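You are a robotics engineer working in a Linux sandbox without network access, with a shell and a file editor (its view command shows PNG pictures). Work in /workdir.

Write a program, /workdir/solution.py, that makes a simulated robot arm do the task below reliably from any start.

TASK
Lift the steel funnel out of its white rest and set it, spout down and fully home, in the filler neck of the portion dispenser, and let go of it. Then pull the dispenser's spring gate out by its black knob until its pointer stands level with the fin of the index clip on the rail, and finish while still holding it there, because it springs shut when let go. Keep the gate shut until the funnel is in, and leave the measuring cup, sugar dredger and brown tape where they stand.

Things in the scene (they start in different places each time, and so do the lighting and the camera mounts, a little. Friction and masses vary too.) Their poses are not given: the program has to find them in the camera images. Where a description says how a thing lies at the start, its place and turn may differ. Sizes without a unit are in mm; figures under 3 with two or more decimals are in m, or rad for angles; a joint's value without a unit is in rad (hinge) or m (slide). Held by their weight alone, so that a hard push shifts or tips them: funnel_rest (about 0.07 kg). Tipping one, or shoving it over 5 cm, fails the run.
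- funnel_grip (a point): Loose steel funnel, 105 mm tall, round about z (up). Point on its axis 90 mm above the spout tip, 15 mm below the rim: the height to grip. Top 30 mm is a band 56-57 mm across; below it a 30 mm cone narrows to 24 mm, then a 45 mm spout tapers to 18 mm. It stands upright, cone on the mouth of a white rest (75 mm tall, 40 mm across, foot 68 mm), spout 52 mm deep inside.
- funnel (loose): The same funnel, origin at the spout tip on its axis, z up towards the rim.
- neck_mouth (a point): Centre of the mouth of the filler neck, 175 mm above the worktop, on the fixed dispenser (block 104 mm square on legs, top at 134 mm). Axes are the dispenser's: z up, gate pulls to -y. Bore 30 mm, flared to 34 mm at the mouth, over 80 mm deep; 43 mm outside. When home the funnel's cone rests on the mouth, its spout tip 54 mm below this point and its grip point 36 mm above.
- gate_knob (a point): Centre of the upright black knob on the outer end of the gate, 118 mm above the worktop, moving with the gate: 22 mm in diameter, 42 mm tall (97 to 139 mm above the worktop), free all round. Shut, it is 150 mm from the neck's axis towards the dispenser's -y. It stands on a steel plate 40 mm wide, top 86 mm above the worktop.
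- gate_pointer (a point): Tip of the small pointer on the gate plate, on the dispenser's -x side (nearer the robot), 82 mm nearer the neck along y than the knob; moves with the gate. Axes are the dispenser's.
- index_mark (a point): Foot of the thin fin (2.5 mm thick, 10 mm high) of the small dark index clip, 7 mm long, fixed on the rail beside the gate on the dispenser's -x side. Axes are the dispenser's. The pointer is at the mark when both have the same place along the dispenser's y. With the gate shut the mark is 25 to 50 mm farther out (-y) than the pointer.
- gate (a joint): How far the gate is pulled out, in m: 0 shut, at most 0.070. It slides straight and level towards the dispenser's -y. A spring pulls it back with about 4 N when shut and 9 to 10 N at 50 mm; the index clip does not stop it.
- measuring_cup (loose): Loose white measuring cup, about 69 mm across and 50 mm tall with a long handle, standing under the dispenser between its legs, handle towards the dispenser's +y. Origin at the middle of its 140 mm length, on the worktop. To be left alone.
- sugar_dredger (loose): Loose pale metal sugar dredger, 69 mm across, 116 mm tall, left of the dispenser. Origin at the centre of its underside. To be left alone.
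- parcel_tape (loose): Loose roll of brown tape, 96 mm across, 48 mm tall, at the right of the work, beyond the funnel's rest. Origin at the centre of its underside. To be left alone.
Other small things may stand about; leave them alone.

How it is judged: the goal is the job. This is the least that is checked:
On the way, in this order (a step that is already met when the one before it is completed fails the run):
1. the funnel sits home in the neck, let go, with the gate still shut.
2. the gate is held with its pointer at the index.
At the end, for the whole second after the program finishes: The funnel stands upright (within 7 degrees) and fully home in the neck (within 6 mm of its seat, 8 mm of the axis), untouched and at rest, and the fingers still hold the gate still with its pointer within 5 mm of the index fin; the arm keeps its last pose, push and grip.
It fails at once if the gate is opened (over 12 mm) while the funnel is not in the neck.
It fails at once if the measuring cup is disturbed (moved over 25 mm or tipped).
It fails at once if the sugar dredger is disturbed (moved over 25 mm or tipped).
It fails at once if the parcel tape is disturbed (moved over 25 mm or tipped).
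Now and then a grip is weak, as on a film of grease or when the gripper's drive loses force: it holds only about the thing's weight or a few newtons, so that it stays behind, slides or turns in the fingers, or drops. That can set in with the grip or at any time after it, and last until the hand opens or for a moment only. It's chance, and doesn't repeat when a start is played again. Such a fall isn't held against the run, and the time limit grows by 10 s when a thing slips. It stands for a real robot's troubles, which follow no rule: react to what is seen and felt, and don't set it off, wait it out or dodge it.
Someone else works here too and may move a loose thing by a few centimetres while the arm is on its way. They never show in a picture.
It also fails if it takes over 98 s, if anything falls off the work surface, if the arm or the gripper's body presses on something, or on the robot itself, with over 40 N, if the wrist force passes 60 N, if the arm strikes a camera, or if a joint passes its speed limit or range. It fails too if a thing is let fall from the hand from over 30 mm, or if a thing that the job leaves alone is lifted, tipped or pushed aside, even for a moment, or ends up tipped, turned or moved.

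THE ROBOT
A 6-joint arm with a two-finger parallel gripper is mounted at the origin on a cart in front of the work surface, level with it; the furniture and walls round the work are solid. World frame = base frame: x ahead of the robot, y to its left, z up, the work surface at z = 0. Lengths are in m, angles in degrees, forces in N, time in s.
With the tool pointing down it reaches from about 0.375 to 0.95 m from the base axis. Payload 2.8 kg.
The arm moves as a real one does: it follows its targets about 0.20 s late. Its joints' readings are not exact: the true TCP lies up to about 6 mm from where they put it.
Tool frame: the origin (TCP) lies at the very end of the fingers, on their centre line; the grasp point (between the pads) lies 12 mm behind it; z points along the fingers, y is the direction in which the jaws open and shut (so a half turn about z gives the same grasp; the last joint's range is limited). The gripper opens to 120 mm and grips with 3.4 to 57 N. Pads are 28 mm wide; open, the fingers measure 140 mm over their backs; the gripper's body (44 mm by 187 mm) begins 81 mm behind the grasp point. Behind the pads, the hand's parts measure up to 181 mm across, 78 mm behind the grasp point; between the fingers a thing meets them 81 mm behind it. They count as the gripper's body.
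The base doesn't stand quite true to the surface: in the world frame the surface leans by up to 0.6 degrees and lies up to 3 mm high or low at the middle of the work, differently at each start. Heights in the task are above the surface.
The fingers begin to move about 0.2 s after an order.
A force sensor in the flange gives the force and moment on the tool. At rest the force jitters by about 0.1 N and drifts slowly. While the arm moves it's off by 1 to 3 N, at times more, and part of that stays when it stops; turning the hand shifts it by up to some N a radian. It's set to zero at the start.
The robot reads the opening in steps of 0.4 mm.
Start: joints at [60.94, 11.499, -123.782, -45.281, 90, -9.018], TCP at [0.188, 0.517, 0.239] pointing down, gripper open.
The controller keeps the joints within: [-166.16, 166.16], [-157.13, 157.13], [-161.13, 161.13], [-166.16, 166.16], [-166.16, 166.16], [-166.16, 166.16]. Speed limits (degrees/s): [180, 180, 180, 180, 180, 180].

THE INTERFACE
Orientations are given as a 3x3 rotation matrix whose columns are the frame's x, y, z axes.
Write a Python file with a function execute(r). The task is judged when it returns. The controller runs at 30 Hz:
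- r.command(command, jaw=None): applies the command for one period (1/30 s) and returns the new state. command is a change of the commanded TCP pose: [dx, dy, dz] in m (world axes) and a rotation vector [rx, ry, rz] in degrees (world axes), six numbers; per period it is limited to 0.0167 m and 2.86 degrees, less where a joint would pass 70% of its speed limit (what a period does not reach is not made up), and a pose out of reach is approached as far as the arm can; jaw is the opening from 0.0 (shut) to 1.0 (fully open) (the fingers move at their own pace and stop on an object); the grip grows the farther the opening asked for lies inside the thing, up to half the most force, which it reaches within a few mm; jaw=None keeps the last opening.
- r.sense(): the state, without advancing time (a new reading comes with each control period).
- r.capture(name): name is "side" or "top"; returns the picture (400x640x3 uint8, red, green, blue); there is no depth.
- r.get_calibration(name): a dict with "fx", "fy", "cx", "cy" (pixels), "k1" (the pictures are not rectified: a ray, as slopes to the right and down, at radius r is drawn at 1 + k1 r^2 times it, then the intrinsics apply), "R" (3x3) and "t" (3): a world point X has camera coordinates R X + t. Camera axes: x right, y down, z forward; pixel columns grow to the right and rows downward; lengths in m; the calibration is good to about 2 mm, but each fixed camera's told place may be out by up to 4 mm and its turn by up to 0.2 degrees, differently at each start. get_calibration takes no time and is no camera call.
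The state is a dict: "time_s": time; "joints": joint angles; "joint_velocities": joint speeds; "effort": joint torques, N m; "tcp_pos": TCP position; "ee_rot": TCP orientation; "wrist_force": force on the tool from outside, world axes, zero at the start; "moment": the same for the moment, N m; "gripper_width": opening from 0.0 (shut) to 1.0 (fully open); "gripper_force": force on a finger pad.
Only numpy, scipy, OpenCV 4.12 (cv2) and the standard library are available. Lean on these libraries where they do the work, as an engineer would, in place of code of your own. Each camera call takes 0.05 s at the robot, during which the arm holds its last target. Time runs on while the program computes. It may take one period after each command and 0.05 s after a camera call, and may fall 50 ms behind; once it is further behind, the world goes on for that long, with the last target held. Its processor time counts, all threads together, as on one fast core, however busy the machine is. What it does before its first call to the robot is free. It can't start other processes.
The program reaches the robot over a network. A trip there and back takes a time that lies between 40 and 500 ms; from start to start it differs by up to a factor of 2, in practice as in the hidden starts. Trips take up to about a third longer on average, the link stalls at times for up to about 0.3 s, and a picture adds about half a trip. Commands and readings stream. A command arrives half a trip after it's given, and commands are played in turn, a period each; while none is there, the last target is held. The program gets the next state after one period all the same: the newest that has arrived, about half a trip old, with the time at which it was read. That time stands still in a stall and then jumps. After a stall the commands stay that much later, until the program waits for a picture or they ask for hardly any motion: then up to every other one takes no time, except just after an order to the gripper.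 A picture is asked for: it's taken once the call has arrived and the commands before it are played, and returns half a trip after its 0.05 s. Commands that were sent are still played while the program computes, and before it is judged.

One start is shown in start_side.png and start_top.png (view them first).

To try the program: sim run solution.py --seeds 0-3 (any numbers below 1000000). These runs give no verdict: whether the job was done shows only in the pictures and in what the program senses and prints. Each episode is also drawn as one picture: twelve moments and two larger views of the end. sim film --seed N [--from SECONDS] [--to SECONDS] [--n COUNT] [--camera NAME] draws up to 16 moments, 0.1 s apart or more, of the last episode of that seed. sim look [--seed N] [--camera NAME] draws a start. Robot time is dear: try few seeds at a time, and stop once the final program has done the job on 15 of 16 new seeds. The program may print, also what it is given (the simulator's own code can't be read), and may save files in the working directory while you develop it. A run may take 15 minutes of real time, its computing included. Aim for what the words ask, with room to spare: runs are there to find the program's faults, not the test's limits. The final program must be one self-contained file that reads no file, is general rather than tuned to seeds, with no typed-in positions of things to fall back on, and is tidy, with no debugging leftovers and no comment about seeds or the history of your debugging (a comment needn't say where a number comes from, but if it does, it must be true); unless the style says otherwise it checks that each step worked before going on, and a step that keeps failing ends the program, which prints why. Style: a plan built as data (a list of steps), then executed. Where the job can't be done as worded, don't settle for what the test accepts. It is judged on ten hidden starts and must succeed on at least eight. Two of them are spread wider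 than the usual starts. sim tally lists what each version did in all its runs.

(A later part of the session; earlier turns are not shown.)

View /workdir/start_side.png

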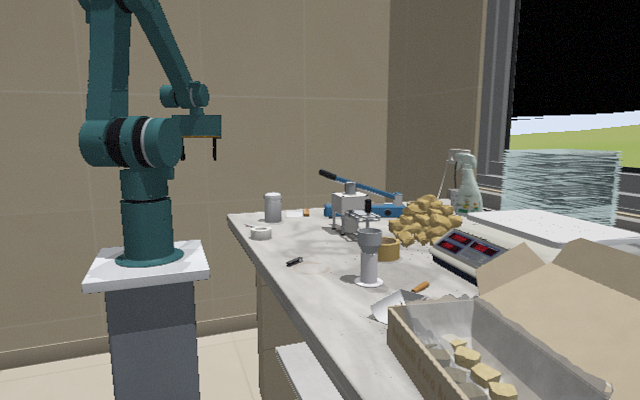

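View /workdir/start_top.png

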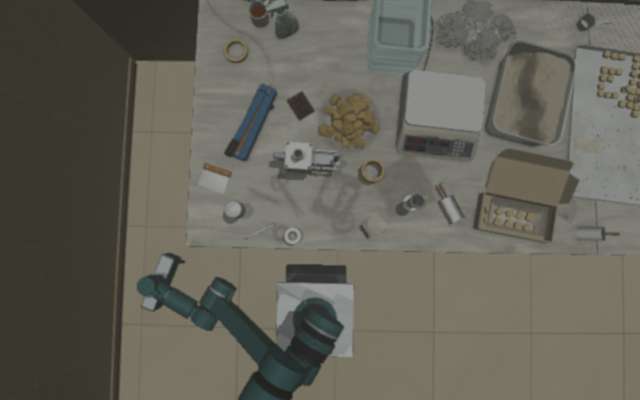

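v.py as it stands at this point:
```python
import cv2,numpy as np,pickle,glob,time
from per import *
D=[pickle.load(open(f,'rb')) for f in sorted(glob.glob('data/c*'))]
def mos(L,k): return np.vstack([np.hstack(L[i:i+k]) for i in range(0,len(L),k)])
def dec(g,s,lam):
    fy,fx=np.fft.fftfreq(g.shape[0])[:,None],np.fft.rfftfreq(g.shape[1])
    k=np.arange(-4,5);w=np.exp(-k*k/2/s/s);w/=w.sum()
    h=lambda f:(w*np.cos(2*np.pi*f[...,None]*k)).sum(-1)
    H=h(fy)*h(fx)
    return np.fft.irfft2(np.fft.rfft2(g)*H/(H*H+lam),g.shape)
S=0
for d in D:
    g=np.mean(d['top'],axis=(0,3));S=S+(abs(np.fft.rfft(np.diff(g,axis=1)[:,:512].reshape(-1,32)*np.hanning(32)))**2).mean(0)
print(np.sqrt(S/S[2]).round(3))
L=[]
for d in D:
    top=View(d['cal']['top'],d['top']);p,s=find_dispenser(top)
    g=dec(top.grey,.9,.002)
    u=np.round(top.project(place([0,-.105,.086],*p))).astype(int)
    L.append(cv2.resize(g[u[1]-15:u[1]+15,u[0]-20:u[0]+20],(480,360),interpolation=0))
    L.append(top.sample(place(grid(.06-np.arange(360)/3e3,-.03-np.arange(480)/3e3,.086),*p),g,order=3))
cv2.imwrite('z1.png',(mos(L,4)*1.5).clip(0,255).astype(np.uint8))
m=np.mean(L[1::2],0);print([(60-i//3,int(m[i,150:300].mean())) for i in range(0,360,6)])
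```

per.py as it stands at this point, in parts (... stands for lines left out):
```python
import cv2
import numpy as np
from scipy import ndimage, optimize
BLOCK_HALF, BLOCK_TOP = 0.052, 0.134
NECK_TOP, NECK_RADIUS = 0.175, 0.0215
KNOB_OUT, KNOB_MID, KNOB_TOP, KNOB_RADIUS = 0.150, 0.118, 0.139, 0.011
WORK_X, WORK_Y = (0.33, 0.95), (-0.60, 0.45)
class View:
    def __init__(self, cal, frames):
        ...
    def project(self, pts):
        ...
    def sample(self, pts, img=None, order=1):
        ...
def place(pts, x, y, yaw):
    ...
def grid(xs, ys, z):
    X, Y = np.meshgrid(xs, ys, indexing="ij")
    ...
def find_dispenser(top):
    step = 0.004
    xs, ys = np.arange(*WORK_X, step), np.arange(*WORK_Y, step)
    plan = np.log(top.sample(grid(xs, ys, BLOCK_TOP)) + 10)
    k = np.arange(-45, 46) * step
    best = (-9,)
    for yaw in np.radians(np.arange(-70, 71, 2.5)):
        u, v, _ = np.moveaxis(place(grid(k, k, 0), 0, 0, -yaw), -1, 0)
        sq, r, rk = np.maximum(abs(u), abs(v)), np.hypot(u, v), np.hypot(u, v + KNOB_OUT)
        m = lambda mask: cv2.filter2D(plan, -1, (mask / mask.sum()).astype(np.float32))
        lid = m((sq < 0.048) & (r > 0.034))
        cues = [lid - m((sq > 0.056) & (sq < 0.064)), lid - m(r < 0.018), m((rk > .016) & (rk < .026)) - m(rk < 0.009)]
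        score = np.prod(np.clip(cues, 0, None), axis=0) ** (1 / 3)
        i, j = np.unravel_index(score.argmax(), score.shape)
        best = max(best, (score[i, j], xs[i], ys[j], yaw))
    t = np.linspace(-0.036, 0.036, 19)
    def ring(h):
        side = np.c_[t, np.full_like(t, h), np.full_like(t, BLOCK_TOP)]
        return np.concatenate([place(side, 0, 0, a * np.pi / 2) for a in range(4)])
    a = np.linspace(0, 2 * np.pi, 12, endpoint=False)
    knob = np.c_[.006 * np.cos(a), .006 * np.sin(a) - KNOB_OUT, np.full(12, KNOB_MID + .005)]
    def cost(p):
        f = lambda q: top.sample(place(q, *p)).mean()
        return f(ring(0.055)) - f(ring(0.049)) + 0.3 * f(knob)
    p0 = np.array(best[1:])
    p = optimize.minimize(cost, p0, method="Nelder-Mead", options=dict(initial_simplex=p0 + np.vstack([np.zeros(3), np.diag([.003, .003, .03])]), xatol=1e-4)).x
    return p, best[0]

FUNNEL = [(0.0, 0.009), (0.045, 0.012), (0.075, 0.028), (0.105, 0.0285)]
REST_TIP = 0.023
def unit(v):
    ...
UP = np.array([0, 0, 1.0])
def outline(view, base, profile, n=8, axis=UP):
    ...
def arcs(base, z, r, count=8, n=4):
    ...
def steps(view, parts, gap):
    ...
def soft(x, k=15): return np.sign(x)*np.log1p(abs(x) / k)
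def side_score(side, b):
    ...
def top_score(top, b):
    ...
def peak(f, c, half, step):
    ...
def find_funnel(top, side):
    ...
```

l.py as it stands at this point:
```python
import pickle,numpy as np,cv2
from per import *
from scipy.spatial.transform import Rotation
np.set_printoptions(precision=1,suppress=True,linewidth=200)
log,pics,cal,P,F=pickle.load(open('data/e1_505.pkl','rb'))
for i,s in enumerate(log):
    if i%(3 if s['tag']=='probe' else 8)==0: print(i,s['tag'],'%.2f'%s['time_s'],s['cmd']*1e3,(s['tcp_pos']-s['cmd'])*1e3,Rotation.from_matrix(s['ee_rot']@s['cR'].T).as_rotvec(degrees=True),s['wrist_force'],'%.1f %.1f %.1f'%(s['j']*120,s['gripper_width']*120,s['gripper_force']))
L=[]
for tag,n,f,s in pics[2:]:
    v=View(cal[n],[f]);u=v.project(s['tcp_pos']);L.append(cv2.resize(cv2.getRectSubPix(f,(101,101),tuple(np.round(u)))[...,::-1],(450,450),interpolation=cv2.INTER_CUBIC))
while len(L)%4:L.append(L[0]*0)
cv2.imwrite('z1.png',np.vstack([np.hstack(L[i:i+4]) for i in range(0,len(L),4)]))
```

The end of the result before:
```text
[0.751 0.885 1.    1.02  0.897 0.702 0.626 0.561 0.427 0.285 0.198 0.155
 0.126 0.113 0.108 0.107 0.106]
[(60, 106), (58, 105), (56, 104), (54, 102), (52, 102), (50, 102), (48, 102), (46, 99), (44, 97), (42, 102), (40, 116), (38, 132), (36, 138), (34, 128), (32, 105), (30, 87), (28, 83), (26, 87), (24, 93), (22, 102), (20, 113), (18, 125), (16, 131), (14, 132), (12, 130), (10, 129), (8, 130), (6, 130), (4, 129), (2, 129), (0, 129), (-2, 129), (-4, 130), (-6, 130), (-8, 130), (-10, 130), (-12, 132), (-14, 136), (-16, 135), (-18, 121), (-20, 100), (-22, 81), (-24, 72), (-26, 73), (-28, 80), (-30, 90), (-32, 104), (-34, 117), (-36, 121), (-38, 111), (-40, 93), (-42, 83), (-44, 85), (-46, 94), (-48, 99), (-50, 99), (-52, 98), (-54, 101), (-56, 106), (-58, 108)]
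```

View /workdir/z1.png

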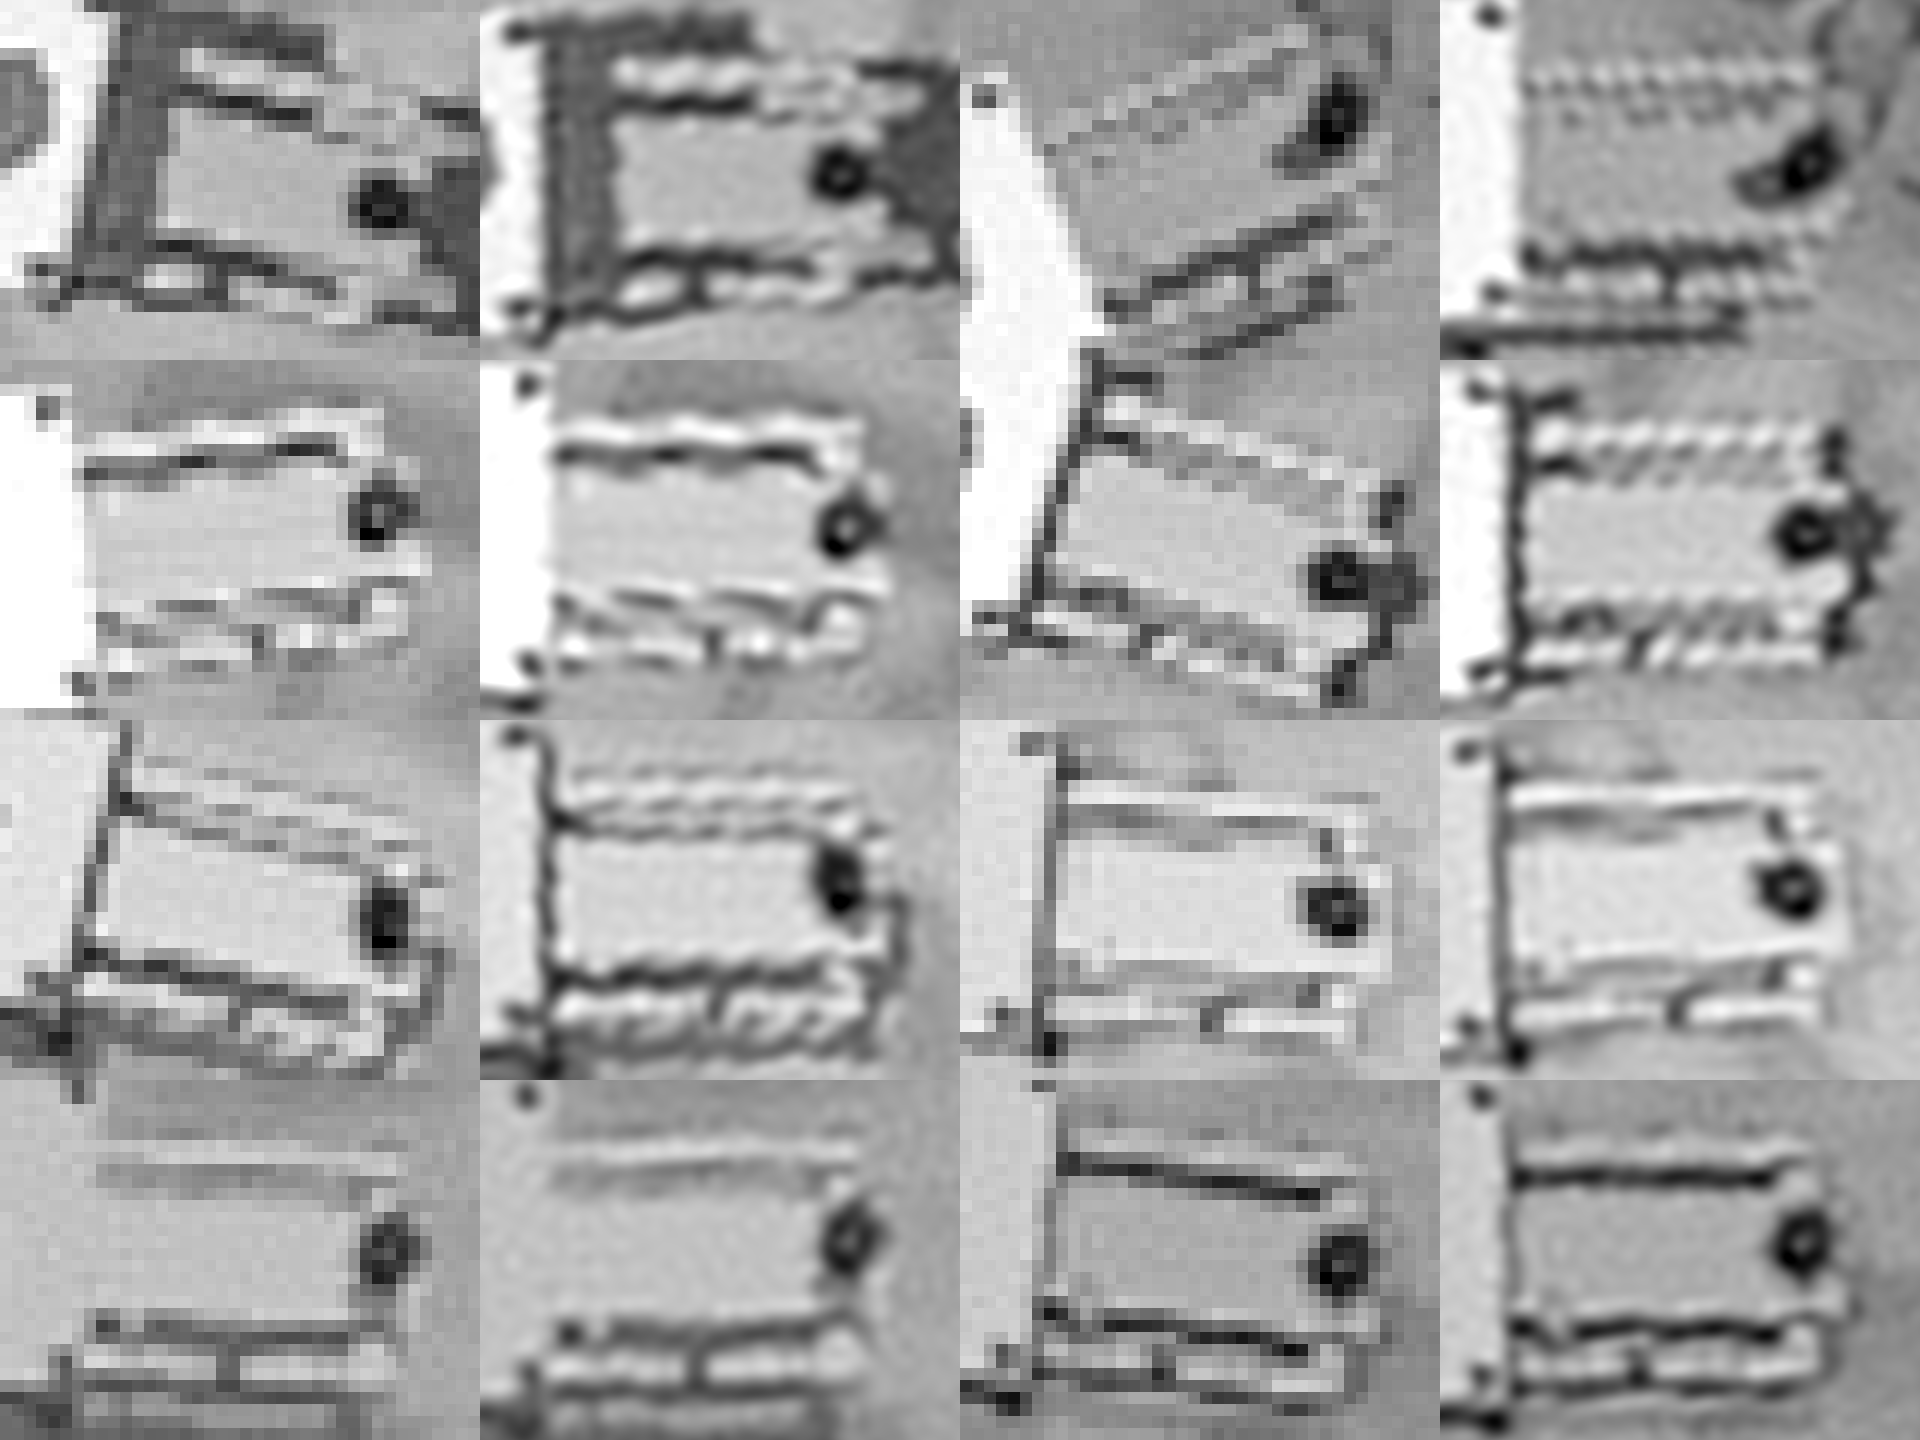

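```bash
cd /workdir; cat > p1.py <<'E'
"""Set the funnel in the dispenser's neck, then hold the spring gate at the index clip.

Things are found by matching the outlines of simple 3-D models in the two
pictures. The hand is sighted in the same way, which ties both cameras to the
arm's own readings. The job itself is the list PLAN at the end of the file.
Lengths are in m, angles in rad, forces in N, times in s.
"""
from collections import namedtuple

import cv2
import numpy as np
from scipy import ndimage, optimize
from scipy.spatial.transform import Rotation

UP = np.array([0.0, 0.0, 1.0])
FLAT = np.array([1.0, 1.0, 0.0])

# Round things, as (height, radius) profiles.
FUNNEL = [(0.0, 0.009), (0.045, 0.012), (0.075, 0.028), (0.105, 0.0285)]
REST_POST = [(0.004, 0.020), (0.075, 0.020)]
REST_FOOT = [(0.002, 0.034), (0.004, 0.034)]
NECK = [(0.134, 0.0215), (0.175, 0.0215)]
KNOB = [(0.097, 0.011), (0.139, 0.011)]

FUNNEL_GRIP, FUNNEL_RIM, BAND_WIDTH = 0.090, 0.105, 0.056
TIP_IN_REST, REST_TOP = 0.023, 0.075
NECK_TOP, SEAT_DEPTH = 0.175, 0.054
BLOCK_HALF, BLOCK_TOP = 0.052, 0.134
KNOB_OUT, KNOB_MID, KNOB_WIDTH = 0.150, 0.118, 0.022
RAIL_X, RAIL_TOP, POINTER_OUT = 0.036, 0.086, 0.068
TRAVEL_RANGE = (0.025, 0.050)
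SEARCH_X, SEARCH_Y = (0.30, 0.95), (-0.62, 0.48)  # the worktop within reach

RATE = 30
JAW_MAX, PAD_DEPTH = 0.120, 0.012
WRIST_CAP = [(0.235, 0.029), (0.258, 0.029)]  # behind the TCP, on the tool's axis

DARK, EITHER, LIGHT = 1, 0, -1


class StepFailed(Exception):
    """A step did not do what it should; `resume` names the step to go on from."""

    def __init__(self, why, resume=None):
        super().__init__(why)
        self.resume = resume


# ---------------------------------------------------------------- geometry

def unit(v):
    return v / np.linalg.norm(v, axis=-1, keepdims=True)


def level(heading):
    return np.array([np.cos(heading), np.sin(heading), 0.0])


def turn(rotvec):
    return Rotation.from_rotvec(rotvec).as_matrix()


def place(points, x, y, yaw):
    return np.asarray(points, float) @ turn(UP * yaw).T + [x, y, 0.0]


def grid(xs, ys, z):
    x, y = np.meshgrid(xs, ys, indexing="ij")
    return np.stack([x, y, np.full_like(x, z)], axis=-1)


def hand_frame(jaws, fingers=-UP):
    return np.column_stack([np.cross(jaws, fingers), jaws, fingers])


def lathe(profile, origin, axis=UP):
    """A round solid, as a list of convex point sets."""
    _, u, v = np.linalg.svd(axis[None])[2]
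    a = np.linspace(0, 2 * np.pi, 32, endpoint=False)[:, None]
    rings = [origin + h * axis + r * (np.cos(a) * u + np.sin(a) * v) for h, r in profile]
    return [np.vstack(pair) for pair in zip(rings, rings[1:])]


# A model is a list of (solid, tone against its surroundings), front to back.

def funnel_model(tip, axis=UP):
    return [(lathe(FUNNEL, tip, axis), EITHER)]


def seated_model(tip):
    """The part of an upright funnel that shows above the rest or the neck."""
    return [(lathe([(0.053, 0.0165)] + FUNNEL[2:], tip), DARK)]


def rest_side_model(foot):
    return seated_model(foot + UP * TIP_IN_REST) + [
        (lathe(REST_POST, foot), EITHER), (lathe(REST_FOOT, foot), LIGHT)]


def rest_top_model(foot):
    """From above, the rest's unlit wall looks as dark as the funnel."""
    body = lathe(FUNNEL, foot + UP * TIP_IN_REST) + lathe(REST_POST, foot)
    return [(body, DARK), (lathe(REST_FOOT, foot), LIGHT)]


def finger_model(state):
    half = state["gripper_width"] * JAW_MAX / 2
    box = np.array([(x, y, z) for x in (-0.012, 0.012) for y in (half, half + 0.010)
                    for z in (-0.080, 0.0)])
    return [([state["tcp_pos"] + (box * [1, s, 1]) @ state["ee_rot"].T for s in (1, -1)], DARK)]


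# ------------------------------------------------------------------ vision

Sighting = namedtuple("Sighting", "point ray score")


class View:
    """One or more averaged pictures from a camera, with its calibration."""

    def __init__(self, calibration, frames):
        self.cal = calibration
        self.rgb = np.mean(frames, axis=0, dtype=np.float32)
        self.grey = cv2.transform(self.rgb, np.full((1, 3), 1 / 3))
        self.eye = -calibration["R"].T @ calibration["t"]

    def project(self, points):
        c = self.cal
        p = np.asarray(points) @ c["R"].T + c["t"]
        slope = p[..., :2] / p[..., 2:]
        slope = slope * (1 + c["k1"] * (slope ** 2).sum(-1, keepdims=True))
        return slope * [c["fx"], c["fy"]] + [c["cx"], c["cy"]]

    def sample(self, points, image=None, order=1):
        uv = self.project(points)
        return ndimage.map_coordinates(self.grey if image is None else image,
                                       [uv[..., 1], uv[..., 0]], order=order, mode="nearest")

    def outline(self, model, fine=8):
        """Pixels, outward normals and tones along the model's visible outline."""
        layers = [[self.project(part) for part in solid] for solid, _ in model]
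        every = np.vstack([uv for layer in layers for uv in layer])
        corner = every.min(0) - 3
        shape = ((every.max(0) + 3 - corner) * fine).astype(int)[::-1]
        hidden = np.zeros(shape, np.uint8)
        rows = []
        for layer, (_, tone) in zip(layers, model):
            mask = np.zeros(shape, np.uint8)
            for uv in layer:
                hull = cv2.convexHull(np.round((uv - corner) * fine).astype(np.int32))
                cv2.fillConvexPoly(mask, hull, 1)
            for loop in cv2.findContours(mask, cv2.RETR_EXTERNAL, cv2.CHAIN_APPROX_NONE)[0]:
                loop = loop[:, 0]
                along = ndimage.gaussian_filter1d(loop.astype(float), fine / 2, 0, 1, mode="wrap")
                row = np.column_stack([loop / fine + corner, unit(along[:, ::-1] * [-1, 1]),
                                       np.full(len(loop), tone)])
                rows.append(row[hidden[loop[:, 1], loop[:, 0]] == 0][::fine])
            hidden |= cv2.dilate(mask, np.ones((fine + 1, fine + 1), np.uint8))
        rows = np.vstack(rows).astype(np.float32)
        return rows[:, :2], rows[:, 2:4], rows[:, 4]

    def edge_scores(self, outline, shifts, image):
        """How much of the outline lies on edges of the right sense, for each pixel shift."""
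        uv, normal, tone = outline
        at = (uv + shifts[:, None]).astype(np.float32)
        outer, inner = (cv2.remap(image, at + gap * normal, None, cv2.INTER_LINEAR,
                                  borderMode=cv2.BORDER_REPLICATE) for gap in (0.8, -0.8))
        step = np.atleast_3d(cv2.blur(outer - inner, (5, 1)))
        strength = np.log1p(np.sqrt((step ** 2).mean(-1)) / 8)
        return np.where(step.sum(-1) * tone < 0, 0.2 * strength, strength).mean(1)

    def match(self, model, anchor, reach, image=None):
        """Slide the model up to `reach` across the line of sight; where is `anchor` then?"""
        image = self.rgb if image is None else image
        centre = np.vstack([part for solid, _ in model for part in solid]).mean(0)
        ray = unit(centre - self.eye)
        across = np.linalg.svd(ray[None])[2][1:] * 0.001
        per_pixel = np.linalg.solve(self.project(centre + across) - self.project(centre), across)
        outline = self.outline(model)
        best = np.zeros(2)
        for count, pitch in ((round(reach / np.linalg.norm(per_pixel[0]) / 0.75), 0.75), (4, 0.125)):
            k = np.arange(-count, count + 1) * pitch
            shifts = best + grid(k, k, 0).reshape(-1, 3)[:, :2]
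            scores = self.edge_scores(outline, shifts, image)
            best = shifts[scores.argmax()]
        return Sighting(anchor + best @ per_pixel, ray, float(scores.max()))


def triangulate(top, side):
    """The point on the side camera's line of sight that is nearest the top camera's."""
    along = np.linalg.lstsq(np.column_stack([side.ray, -top.ray]), top.point - side.point, rcond=None)[0]
    return side.point + along[0] * side.ray


def local_mean(plan, mask):
    return cv2.filter2D(plan, -1, (mask / mask.sum()).astype(np.float32))


def strongest_peaks(score, count):
    peaks = np.argwhere(score == ndimage.maximum_filter(score, 7))
    return [tuple(p) for p in peaks[np.argsort(-score[tuple(peaks.T)])[:count]]]


def worktop(z, pitch=0.004):
    return grid(np.arange(*SEARCH_X, pitch), np.arange(*SEARCH_Y, pitch), z)


def stencil(size, pitch=0.004):
    k = np.arange(-round(size / pitch), round(size / pitch) + 1) * pitch
    return grid(k, k, 0.0)


def find_dispenser(top):
    """(x, y, yaw) of the bright square lid with its dark neck and the dark knob beside it."""
    points = worktop(BLOCK_TOP)
    plan = np.log(top.sample(points) + 10)
    trials = []
    for yaw in np.radians(np.arange(-72, 73, 3)):
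        u, v, _ = np.moveaxis(place(stencil(0.18), 0, 0, -yaw), -1, 0)
        square, neck, knob = np.maximum(abs(u), abs(v)), np.hypot(u, v), np.hypot(u, v + KNOB_OUT)
        lid = local_mean(plan, (square < 0.048) & (neck > 0.034))
        cues = [lid - local_mean(plan, abs(square - 0.060) < 0.004),
                lid - local_mean(plan, neck < 0.018),
                local_mean(plan, abs(knob - 0.021) < 0.005) - local_mean(plan, knob < 0.009)]
        score = np.prod(np.clip(cues, 0, None), axis=0)
        trials.append((np.cbrt(score.max()), *points.reshape(-1, 3)[score.argmax(), :2], yaw))
    contrast, *start = max(trials)
    if contrast < 0.2:
        raise StepFailed("the dispenser is not to be seen")

    def square_at(half):
        edge = grid(np.linspace(-0.036, 0.036, 19), [half], BLOCK_TOP)
        return np.vstack([place(edge, 0, 0, k * np.pi / 2) for k in range(4)])

    def rails_at(*xs):
        return grid([s * x for x in xs for s in (1, -1)], np.linspace(-0.14, -0.07, 19), RAIL_TOP)

    terms = [(1.0, square_at(BLOCK_HALF + 0.003)), (-1.0, square_at(BLOCK_HALF - 0.003)),
             (0.5, rails_at(RAIL_X - 0.008, RAIL_X + 0.008)), (-0.5, rails_at(RAIL_X)),
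             (0.15, stencil(0.004) + [0, -KNOB_OUT, KNOB_MID + 0.005])]
    simplex = start + np.vstack([np.zeros(3), np.diag([0.003, 0.003, 0.03])])
    return optimize.minimize(
        lambda pose: sum(w * top.sample(place(p, *pose)).mean() for w, p in terms),
        start, method="Nelder-Mead", options={"initial_simplex": simplex, "fatol": 0.01}).x


def deblur(image, sigma=0.9, noise=0.004):
    """Wiener filter for the top camera's soft focus."""
    spectrum = np.fft.rfft2(image)
    gain = ndimage.fourier_gaussian(np.ones(spectrum.shape), sigma, n=image.shape[1])
    return np.fft.irfft2(spectrum * gain / (gain ** 2 + noise), image.shape)


def find_travel(top, pose):
    """Gate travel from shut to the index clip, which is a short dark notch in the rail."""
    pitch, flank = 0.0005, 15
    margin = 0.002 + flank * pitch
    travel = np.arange(TRAVEL_RANGE[0] - margin, TRAVEL_RANGE[1] + margin, pitch)
    strip = grid(-RAIL_X + np.linspace(-0.003, 0.003, 5), -POINTER_OUT - travel, RAIL_TOP + 0.003)
    shade = top.sample(place(strip, *pose), deblur(top.grey), order=3).mean(0)
    before, here, after = shade[:-2 * flank], shade[flank:-flank], shade[2 * flank:]
    notch = 1 - here / (0.75 * np.minimum(before, after) + 0.25 * np.maximum(before, after))
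    k = notch.argmax()
    if notch[k] < 0.08:
        raise StepFailed("the index clip is not to be seen")
    near = slice(k, k + 2 * flank + 1)
    weight = np.clip(0.75 * min(before[k], after[k]) + 0.25 * here[k] - shade[near], 1e-6, None)
    return float(np.clip(np.average(travel[near], weights=weight), *TRAVEL_RANGE))


def find_rest(top, side, dispenser):
    """Top and side sightings of the foot of the rest that holds the funnel."""
    points = worktop(TIP_IN_REST + FUNNEL_GRIP)
    plan = np.log(top.sample(points) + 10)
    radius = np.linalg.norm(stencil(0.044), axis=-1)
    dark_disc = local_mean(plan, abs(radius - 0.037) < 0.005) - local_mean(plan, radius < 0.027)
    dark_disc[np.linalg.norm(points[..., :2] - dispenser[:2], axis=-1) < 0.08] = -1
    pairs = []
    for peak in strongest_peaks(dark_disc, 30):
        foot = points[peak] * FLAT
        above = top.match(rest_top_model(foot), foot, 0.018)
        foot = above.point - above.ray * above.point[2] / above.ray[2]
        pairs.append((above, side.match(rest_side_model(foot), foot, 0.012)))
    return sorted(pairs, key=lambda pair: -pair[0].score * pair[1].score)


def sight_wrist(top, state):
    """Where the top camera puts the TCP, judging by the round teal cap of the wrist."""
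    red, green, blue = np.moveaxis(top.rgb, -1, 0)
    not_teal = 4 * (red - (green + blue) / 2)
    cap = lathe(WRIST_CAP, state["tcp_pos"], -state["ee_rot"][:, 2])
    return top.match([(cap, DARK)], state["tcp_pos"], 0.018, not_teal)


def sight_fingers(side, state):
    """Where the side camera puts the TCP, judging by the black fingers."""
    return side.match(finger_model(state), state["tcp_pos"], 0.018, np.minimum(side.rgb.max(-1), 110))
E
cat > v.py <<'E'
import cv2,numpy as np,pickle,glob,time
from p1 import *
from vis import *
D=[pickle.load(open(f,'rb')) for f in sorted(glob.glob('data/c*'))]
L=[]
for d in D:
    top=View(d['cal']['top'],d['top']);side=View(d['cal']['side'],d['side'][:1]);t=time.process_time();P=find_dispenser(top);t1=time.process_time();R=find_rest(top,side,P);print(t1-t,time.process_time()-t1,P,find_travel(top,P))
    for a,b in R[:2]:print('  %.2f %.2f'%(a.score,b.score),triangulate(a,b),b.point-a.point)
    a,b=R[0];N=np.r_[P[:2],0]
    n=side.match([(lathe(NECK,N),EITHER)],N,.014);print('  neck',n.point-N,n.score)
    L+=[crop(top,rest_top_model(a.point),18),crop(side,rest_side_model(b.point),35),crop(side,[(lathe(NECK,n.point),0)],18)]
cv2.imwrite('z1.png',mos(L,6))
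log,pics,cal,P,F=pickle.load(open('data/e1_505.pkl','rb'))
L=[]
for tag,n,f,s in pics:
    v=View(cal[n],[f]);g=(sight_wrist if n=='top' else sight_fingers)(v,s);print(n,g.point-s['tcp_pos'],g.score)
    cap=[(lathe(WRIST_CAP,g.point,-s['ee_rot'][:,2]),0)]
    L.append(crop(v,cap,20))
    if n=='side':L.append(crop(v,finger_model(dict(s,tcp_pos=g.point)),35))
cv2.imwrite('z2.png',mos(L,6))
E
cat > vis.py <<'E'
import cv2,numpy as np
np.set_printoptions(precision=4,suppress=True,linewidth=200)
def mos(L,k):
    L=list(L)
    while len(L)%k:L.append(L[0]*0)
    return np.vstack([np.hstack(L[i:i+k]) for i in range(0,len(L),k)])
def crop(v,model,h=25,S=320):
    uv,n,_=v.outline(model);u=np.round((uv.min(0)+uv.max(0))/2).astype(int)-h
    im=cv2.getRectSubPix(v.rgb.astype(np.uint8),(2*h,2*h),tuple(u+h-.5))
    im=cv2.resize(im[...,::-1],(S,S),interpolation=cv2.INTER_CUBIC)
    for q in ((uv-u+.5)*S/2/h-.5)[::2]: cv2.circle(im,tuple(np.round(q).astype(int)),1,(0,0,255),-1)
    return im
E
python3 v.py
```

View /workdir/z1.png

View /workdir/z2.png

```text
1.064459636 0.2762610539999999 [ 0.5057  0.1    -0.2458] 0.03420591656779292
  1.21 1.38 [ 0.5194 -0.2199 -0.001 ] [-0.0029  0.001  -0.0014]
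  0.91 1.21 [ 0.4995 -0.2638  0.0113] [-0.0093  0.0073  0.0114]
  neck [-0.0057  0.0018 -0.0003] 1.569504737854004
0.73868336 0.23915364399999994 [0.6435 0.0691 0.3636] 0.03801773356312505
  1.05 1.20 [ 0.4976 -0.2235 -0.0035] [ 0.0078 -0.0042 -0.0032]
  0.66 1.05 [ 0.727  -0.0668  0.0026] [ 0.0124 -0.0062  0.0018]
  neck [ 0.0092 -0.0048 -0.0044] 1.6908941268920898
0.7558145710000002 0.22598729400000028 [0.5377 0.0357 0.1066] 0.03954718856250308
  1.49 1.31 [ 0.5149 -0.2146 -0.0056] [ 0.001  -0.0019 -0.0056]
  0.82 0.81 [0.7058 0.3239 0.0079] [ 0.004  -0.0004  0.0073]
  neck [-0.0005 -0.0014 -0.012 ] 1.6643965244293213
0.7264424809999994 0.25145128800000016 [ 0.5153  0.0883 -0.2951] 0.028093265147222237
  1.35 1.46 [ 0.4443 -0.3224 -0.0033] [-0.0018 -0.0002 -0.0038]
  0.79 0.91 [ 0.6949  0.3397 -0.0068] [-0.014   0.0048 -0.0064]
  neck [-0.0036  0.0014  0.001 ] 1.3849411010742188
0.9089664429999997 0.25655415299999973 [ 0.6835  0.1206 -0.2488] 0.04077623563717746
  1.30 1.14 [ 0.5814 -0.2748  0.0027] [ 0.0062 -0.0026  0.0021]
  0.84 0.71 [ 0.6957  0.3366 -0.0075] [ 0.0129 -0.0069 -0.005 ]
  neck [ 0.0068 -0.004  -0.0052] 1.5699526071548462
0.762035418 0.2587105169999999 [ 0.5313  0.2296 -0.1117] 0.04089271812384915
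  1.32 1.87 [ 0.4757 -0.2872 -0.001 ] [ 0.0002 -0.0003 -0.0007]
  0.64 1.98 [ 0.4857 -0.264  -0.009 ] [ 0.0073 -0.0053 -0.0091]
  neck [-0.0019  0.0012  0.0057] 1.6335608959197998
0.7887200370000009 0.3588898269999987 [ 0.6427 -0.0051 -0.0364] 0.03333417198201453
  1.10 1.17 [ 0.5168 -0.3065  0.0035] [-0.0019  0.002   0.0034]
  0.70 0.76 [ 0.6907  0.3397 -0.0017] [ 0.0065 -0.0032 -0.0003]
  neck [-0.0006  0.0008  0.0033] 1.7982287406921387
0.7897654660000004 0.25409272599999966 [ 0.6378  0.0857 -0.1325] 0.027636697986058983
  1.07 1.82 [ 0.3785 -0.3604 -0.0028] [-0.006   0.0014 -0.0031]
  0.81 0.96 [ 0.6063 -0.0381  0.0113] [-0.0125  0.008   0.0132]
  neck [-0.0057  0.0028  0.0025] 1.8195652961730957
top [0.0003 0.0152 0.0058] 1.7694640159606934
side [-0.0033  0.0006  0.0097] 1.7989223003387451
top [0.0075 0.0048 0.0012] 1.8343350887298584
side [-0.0014  0.0012  0.0178] 1.9773998260498047
side [0.0004 0.0007 0.0081] 2.010369062423706
top [0.0078 0.0006 0.0008] 1.6834852695465088
side [ 0.0019 -0.0001  0.0061] 1.9743382930755615
side [0.0022 0.0005 0.0077] 1.720606803894043
side [0.0015 0.0007 0.0074] 1.7862807512283325
side [ 0.0004 -0.0001  0.0079] 1.7621707916259766
top [0.0075 0.0006 0.0008] 1.6424492597579956
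side [-0.0015  0.0006  0.0185] 2.0614798069000244
top [0.0065 0.0047 0.0011] 1.7585023641586304
```

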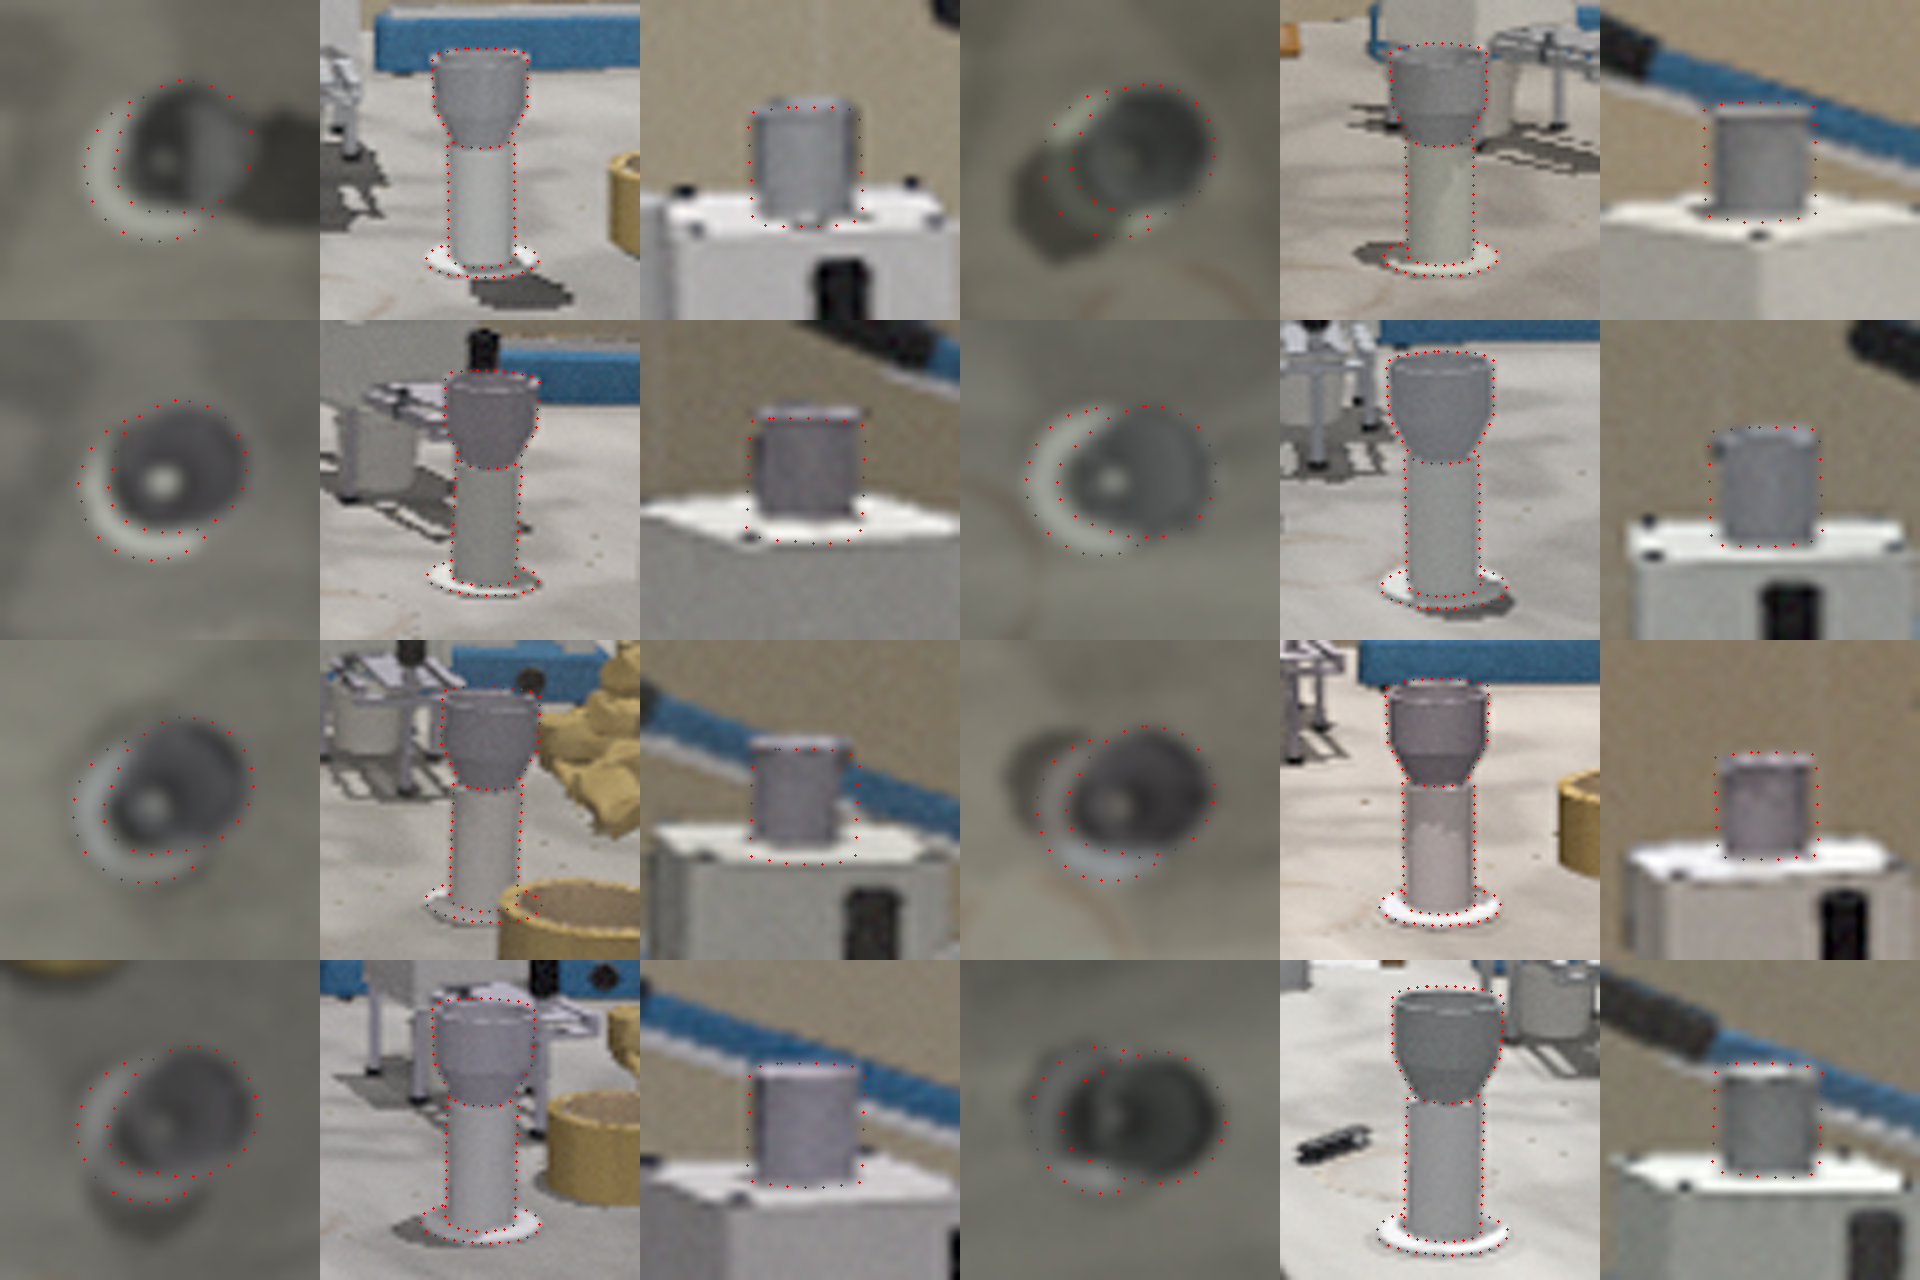

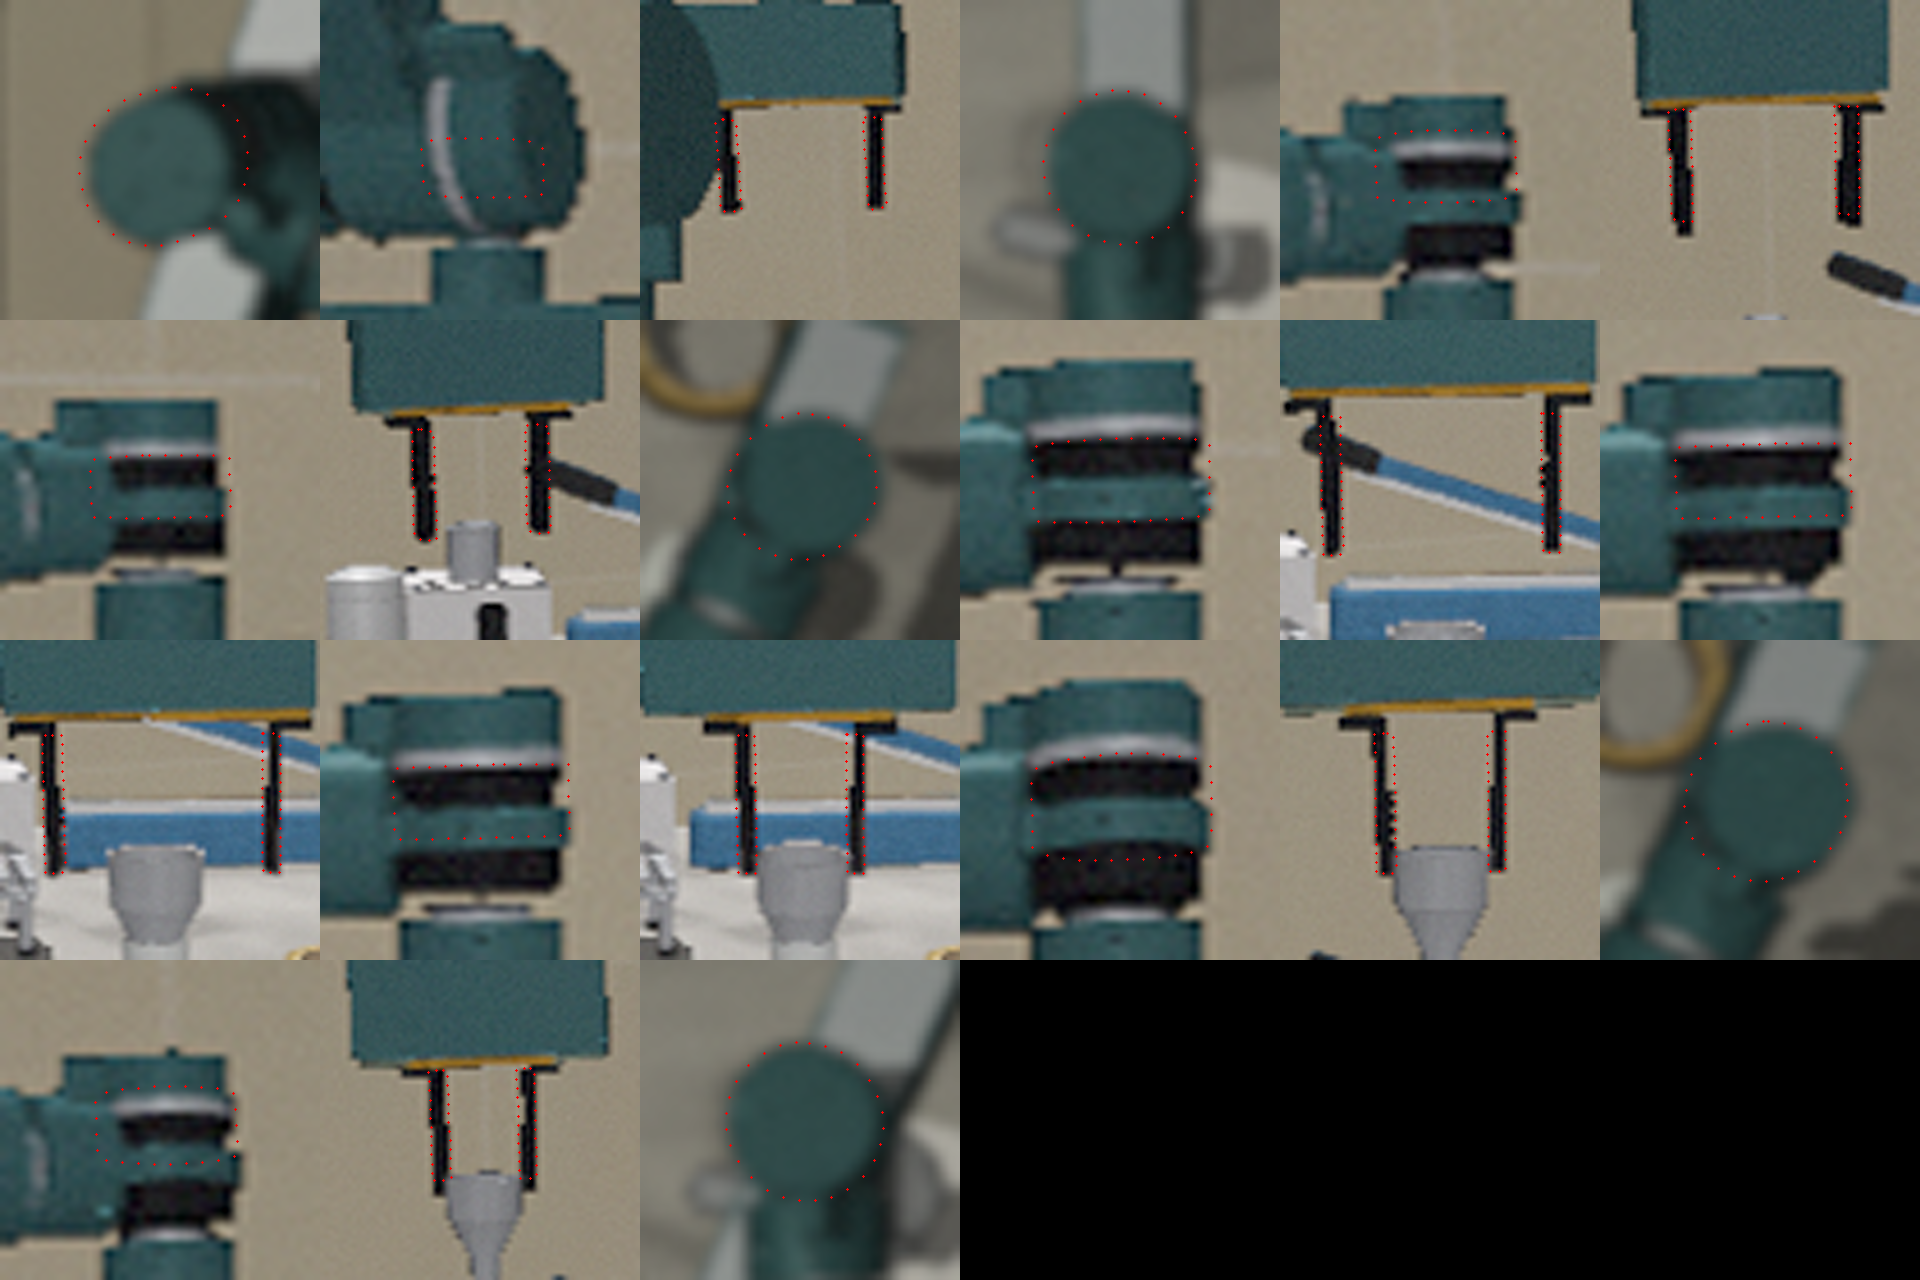

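```bash
cd /workdir; cat > v2.py <<'E'
import pickle,glob
from p1 import *
from vis import *
log,pics,cal,P,F=pickle.load(open('data/e1_505.pkl','rb'))
L=[]
for tag,n,f,s in pics[6:10]:
    v=View(cal[n],[f]);g=sight_fingers(v,s)
    G=grid(np.arange(-.31,.02,.00025),np.arange(-.11,.11,.00025),0)[...,[2,1,0]]
    L.append(np.dstack([v.sample(g.point+G@s['ee_rot'].T,v.rgb[...,c]) for c in(2,1,0)]))
def rule(im):
    im=im.astype(np.uint8).copy();im[::40,::8]=255;im[::8,::40]=255;return im
a=rule(np.mean(L[:2],0))
M=[]
for f in sorted(glob.glob('data/c*')):
    d=pickle.load(open(f,'rb'));top=View(d['cal']['top'],d['top']);v=View(d['cal']['side'],d['side']);P=find_dispenser(top);N=np.r_[P[:2],0]
    lid=place(grid([-.052,.052],[-.052,.052],.134).reshape(-1,3),*P)
    n=v.match([(lathe([(.134,.019),(.17,.019),(.175,.0215)],N),DARK),([lid],LIGHT)],N,.014);K=place([0,-.15,0],*P);k=v.match([(lathe(KNOB,K),DARK)],K,.014);print(n.point-N,k.point-K,n.score,k.score)
    ac=unit(np.cross(n.ray,UP));G=grid(np.arange(.2,.1,-.00025),np.arange(-.05,.05,.00025),0)
    M.append(np.dstack([v.sample(n.point+G[...,:1]*UP+G[...,1:2]*ac,v.rgb[...,c]) for c in(2,1,0)]))
m=rule(np.mean(M,0));b=np.zeros((a.shape[0],400,3),np.uint8);b[:m.shape[0]]=m
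cv2.imwrite('z1.png',np.hstack([a,b]))
E
python3 v2.py
```

View /workdir/z1.png

```text
[-0.0057  0.002   0.001 ] [-0.0039  0.0015  0.0012] 1.4750499725341797 2.5175092220306396
[ 0.0088 -0.0046 -0.0048] [ 0.0077 -0.005  -0.0039] 1.5234172344207764 2.3576769828796387
[-0.0008 -0.0004 -0.0058] [-0.0001 -0.0007 -0.0041] 1.7613767385482788 1.4432979822158813
[-0.0029  0.0009 -0.0008] [-0.0018  0.0006 -0.0003] 1.6456066370010376 2.410191774368286
[ 0.0045 -0.002   0.0006] [ 0.0052 -0.0024  0.0006] 1.6356971263885498 2.275473117828369
[-0.003   0.0012  0.0029] [-0.0014  0.0009  0.0026] 1.8686054944992065 2.4977169036865234
[-0.0014  0.001   0.0025] [-0.0011  0.0013  0.0033] 1.5578327178955078 2.355497360229492
[-0.0049  0.0022  0.0007] [-0.0058  0.0027 -0.0006] 1.8920555114746094 2.205510377883911
```

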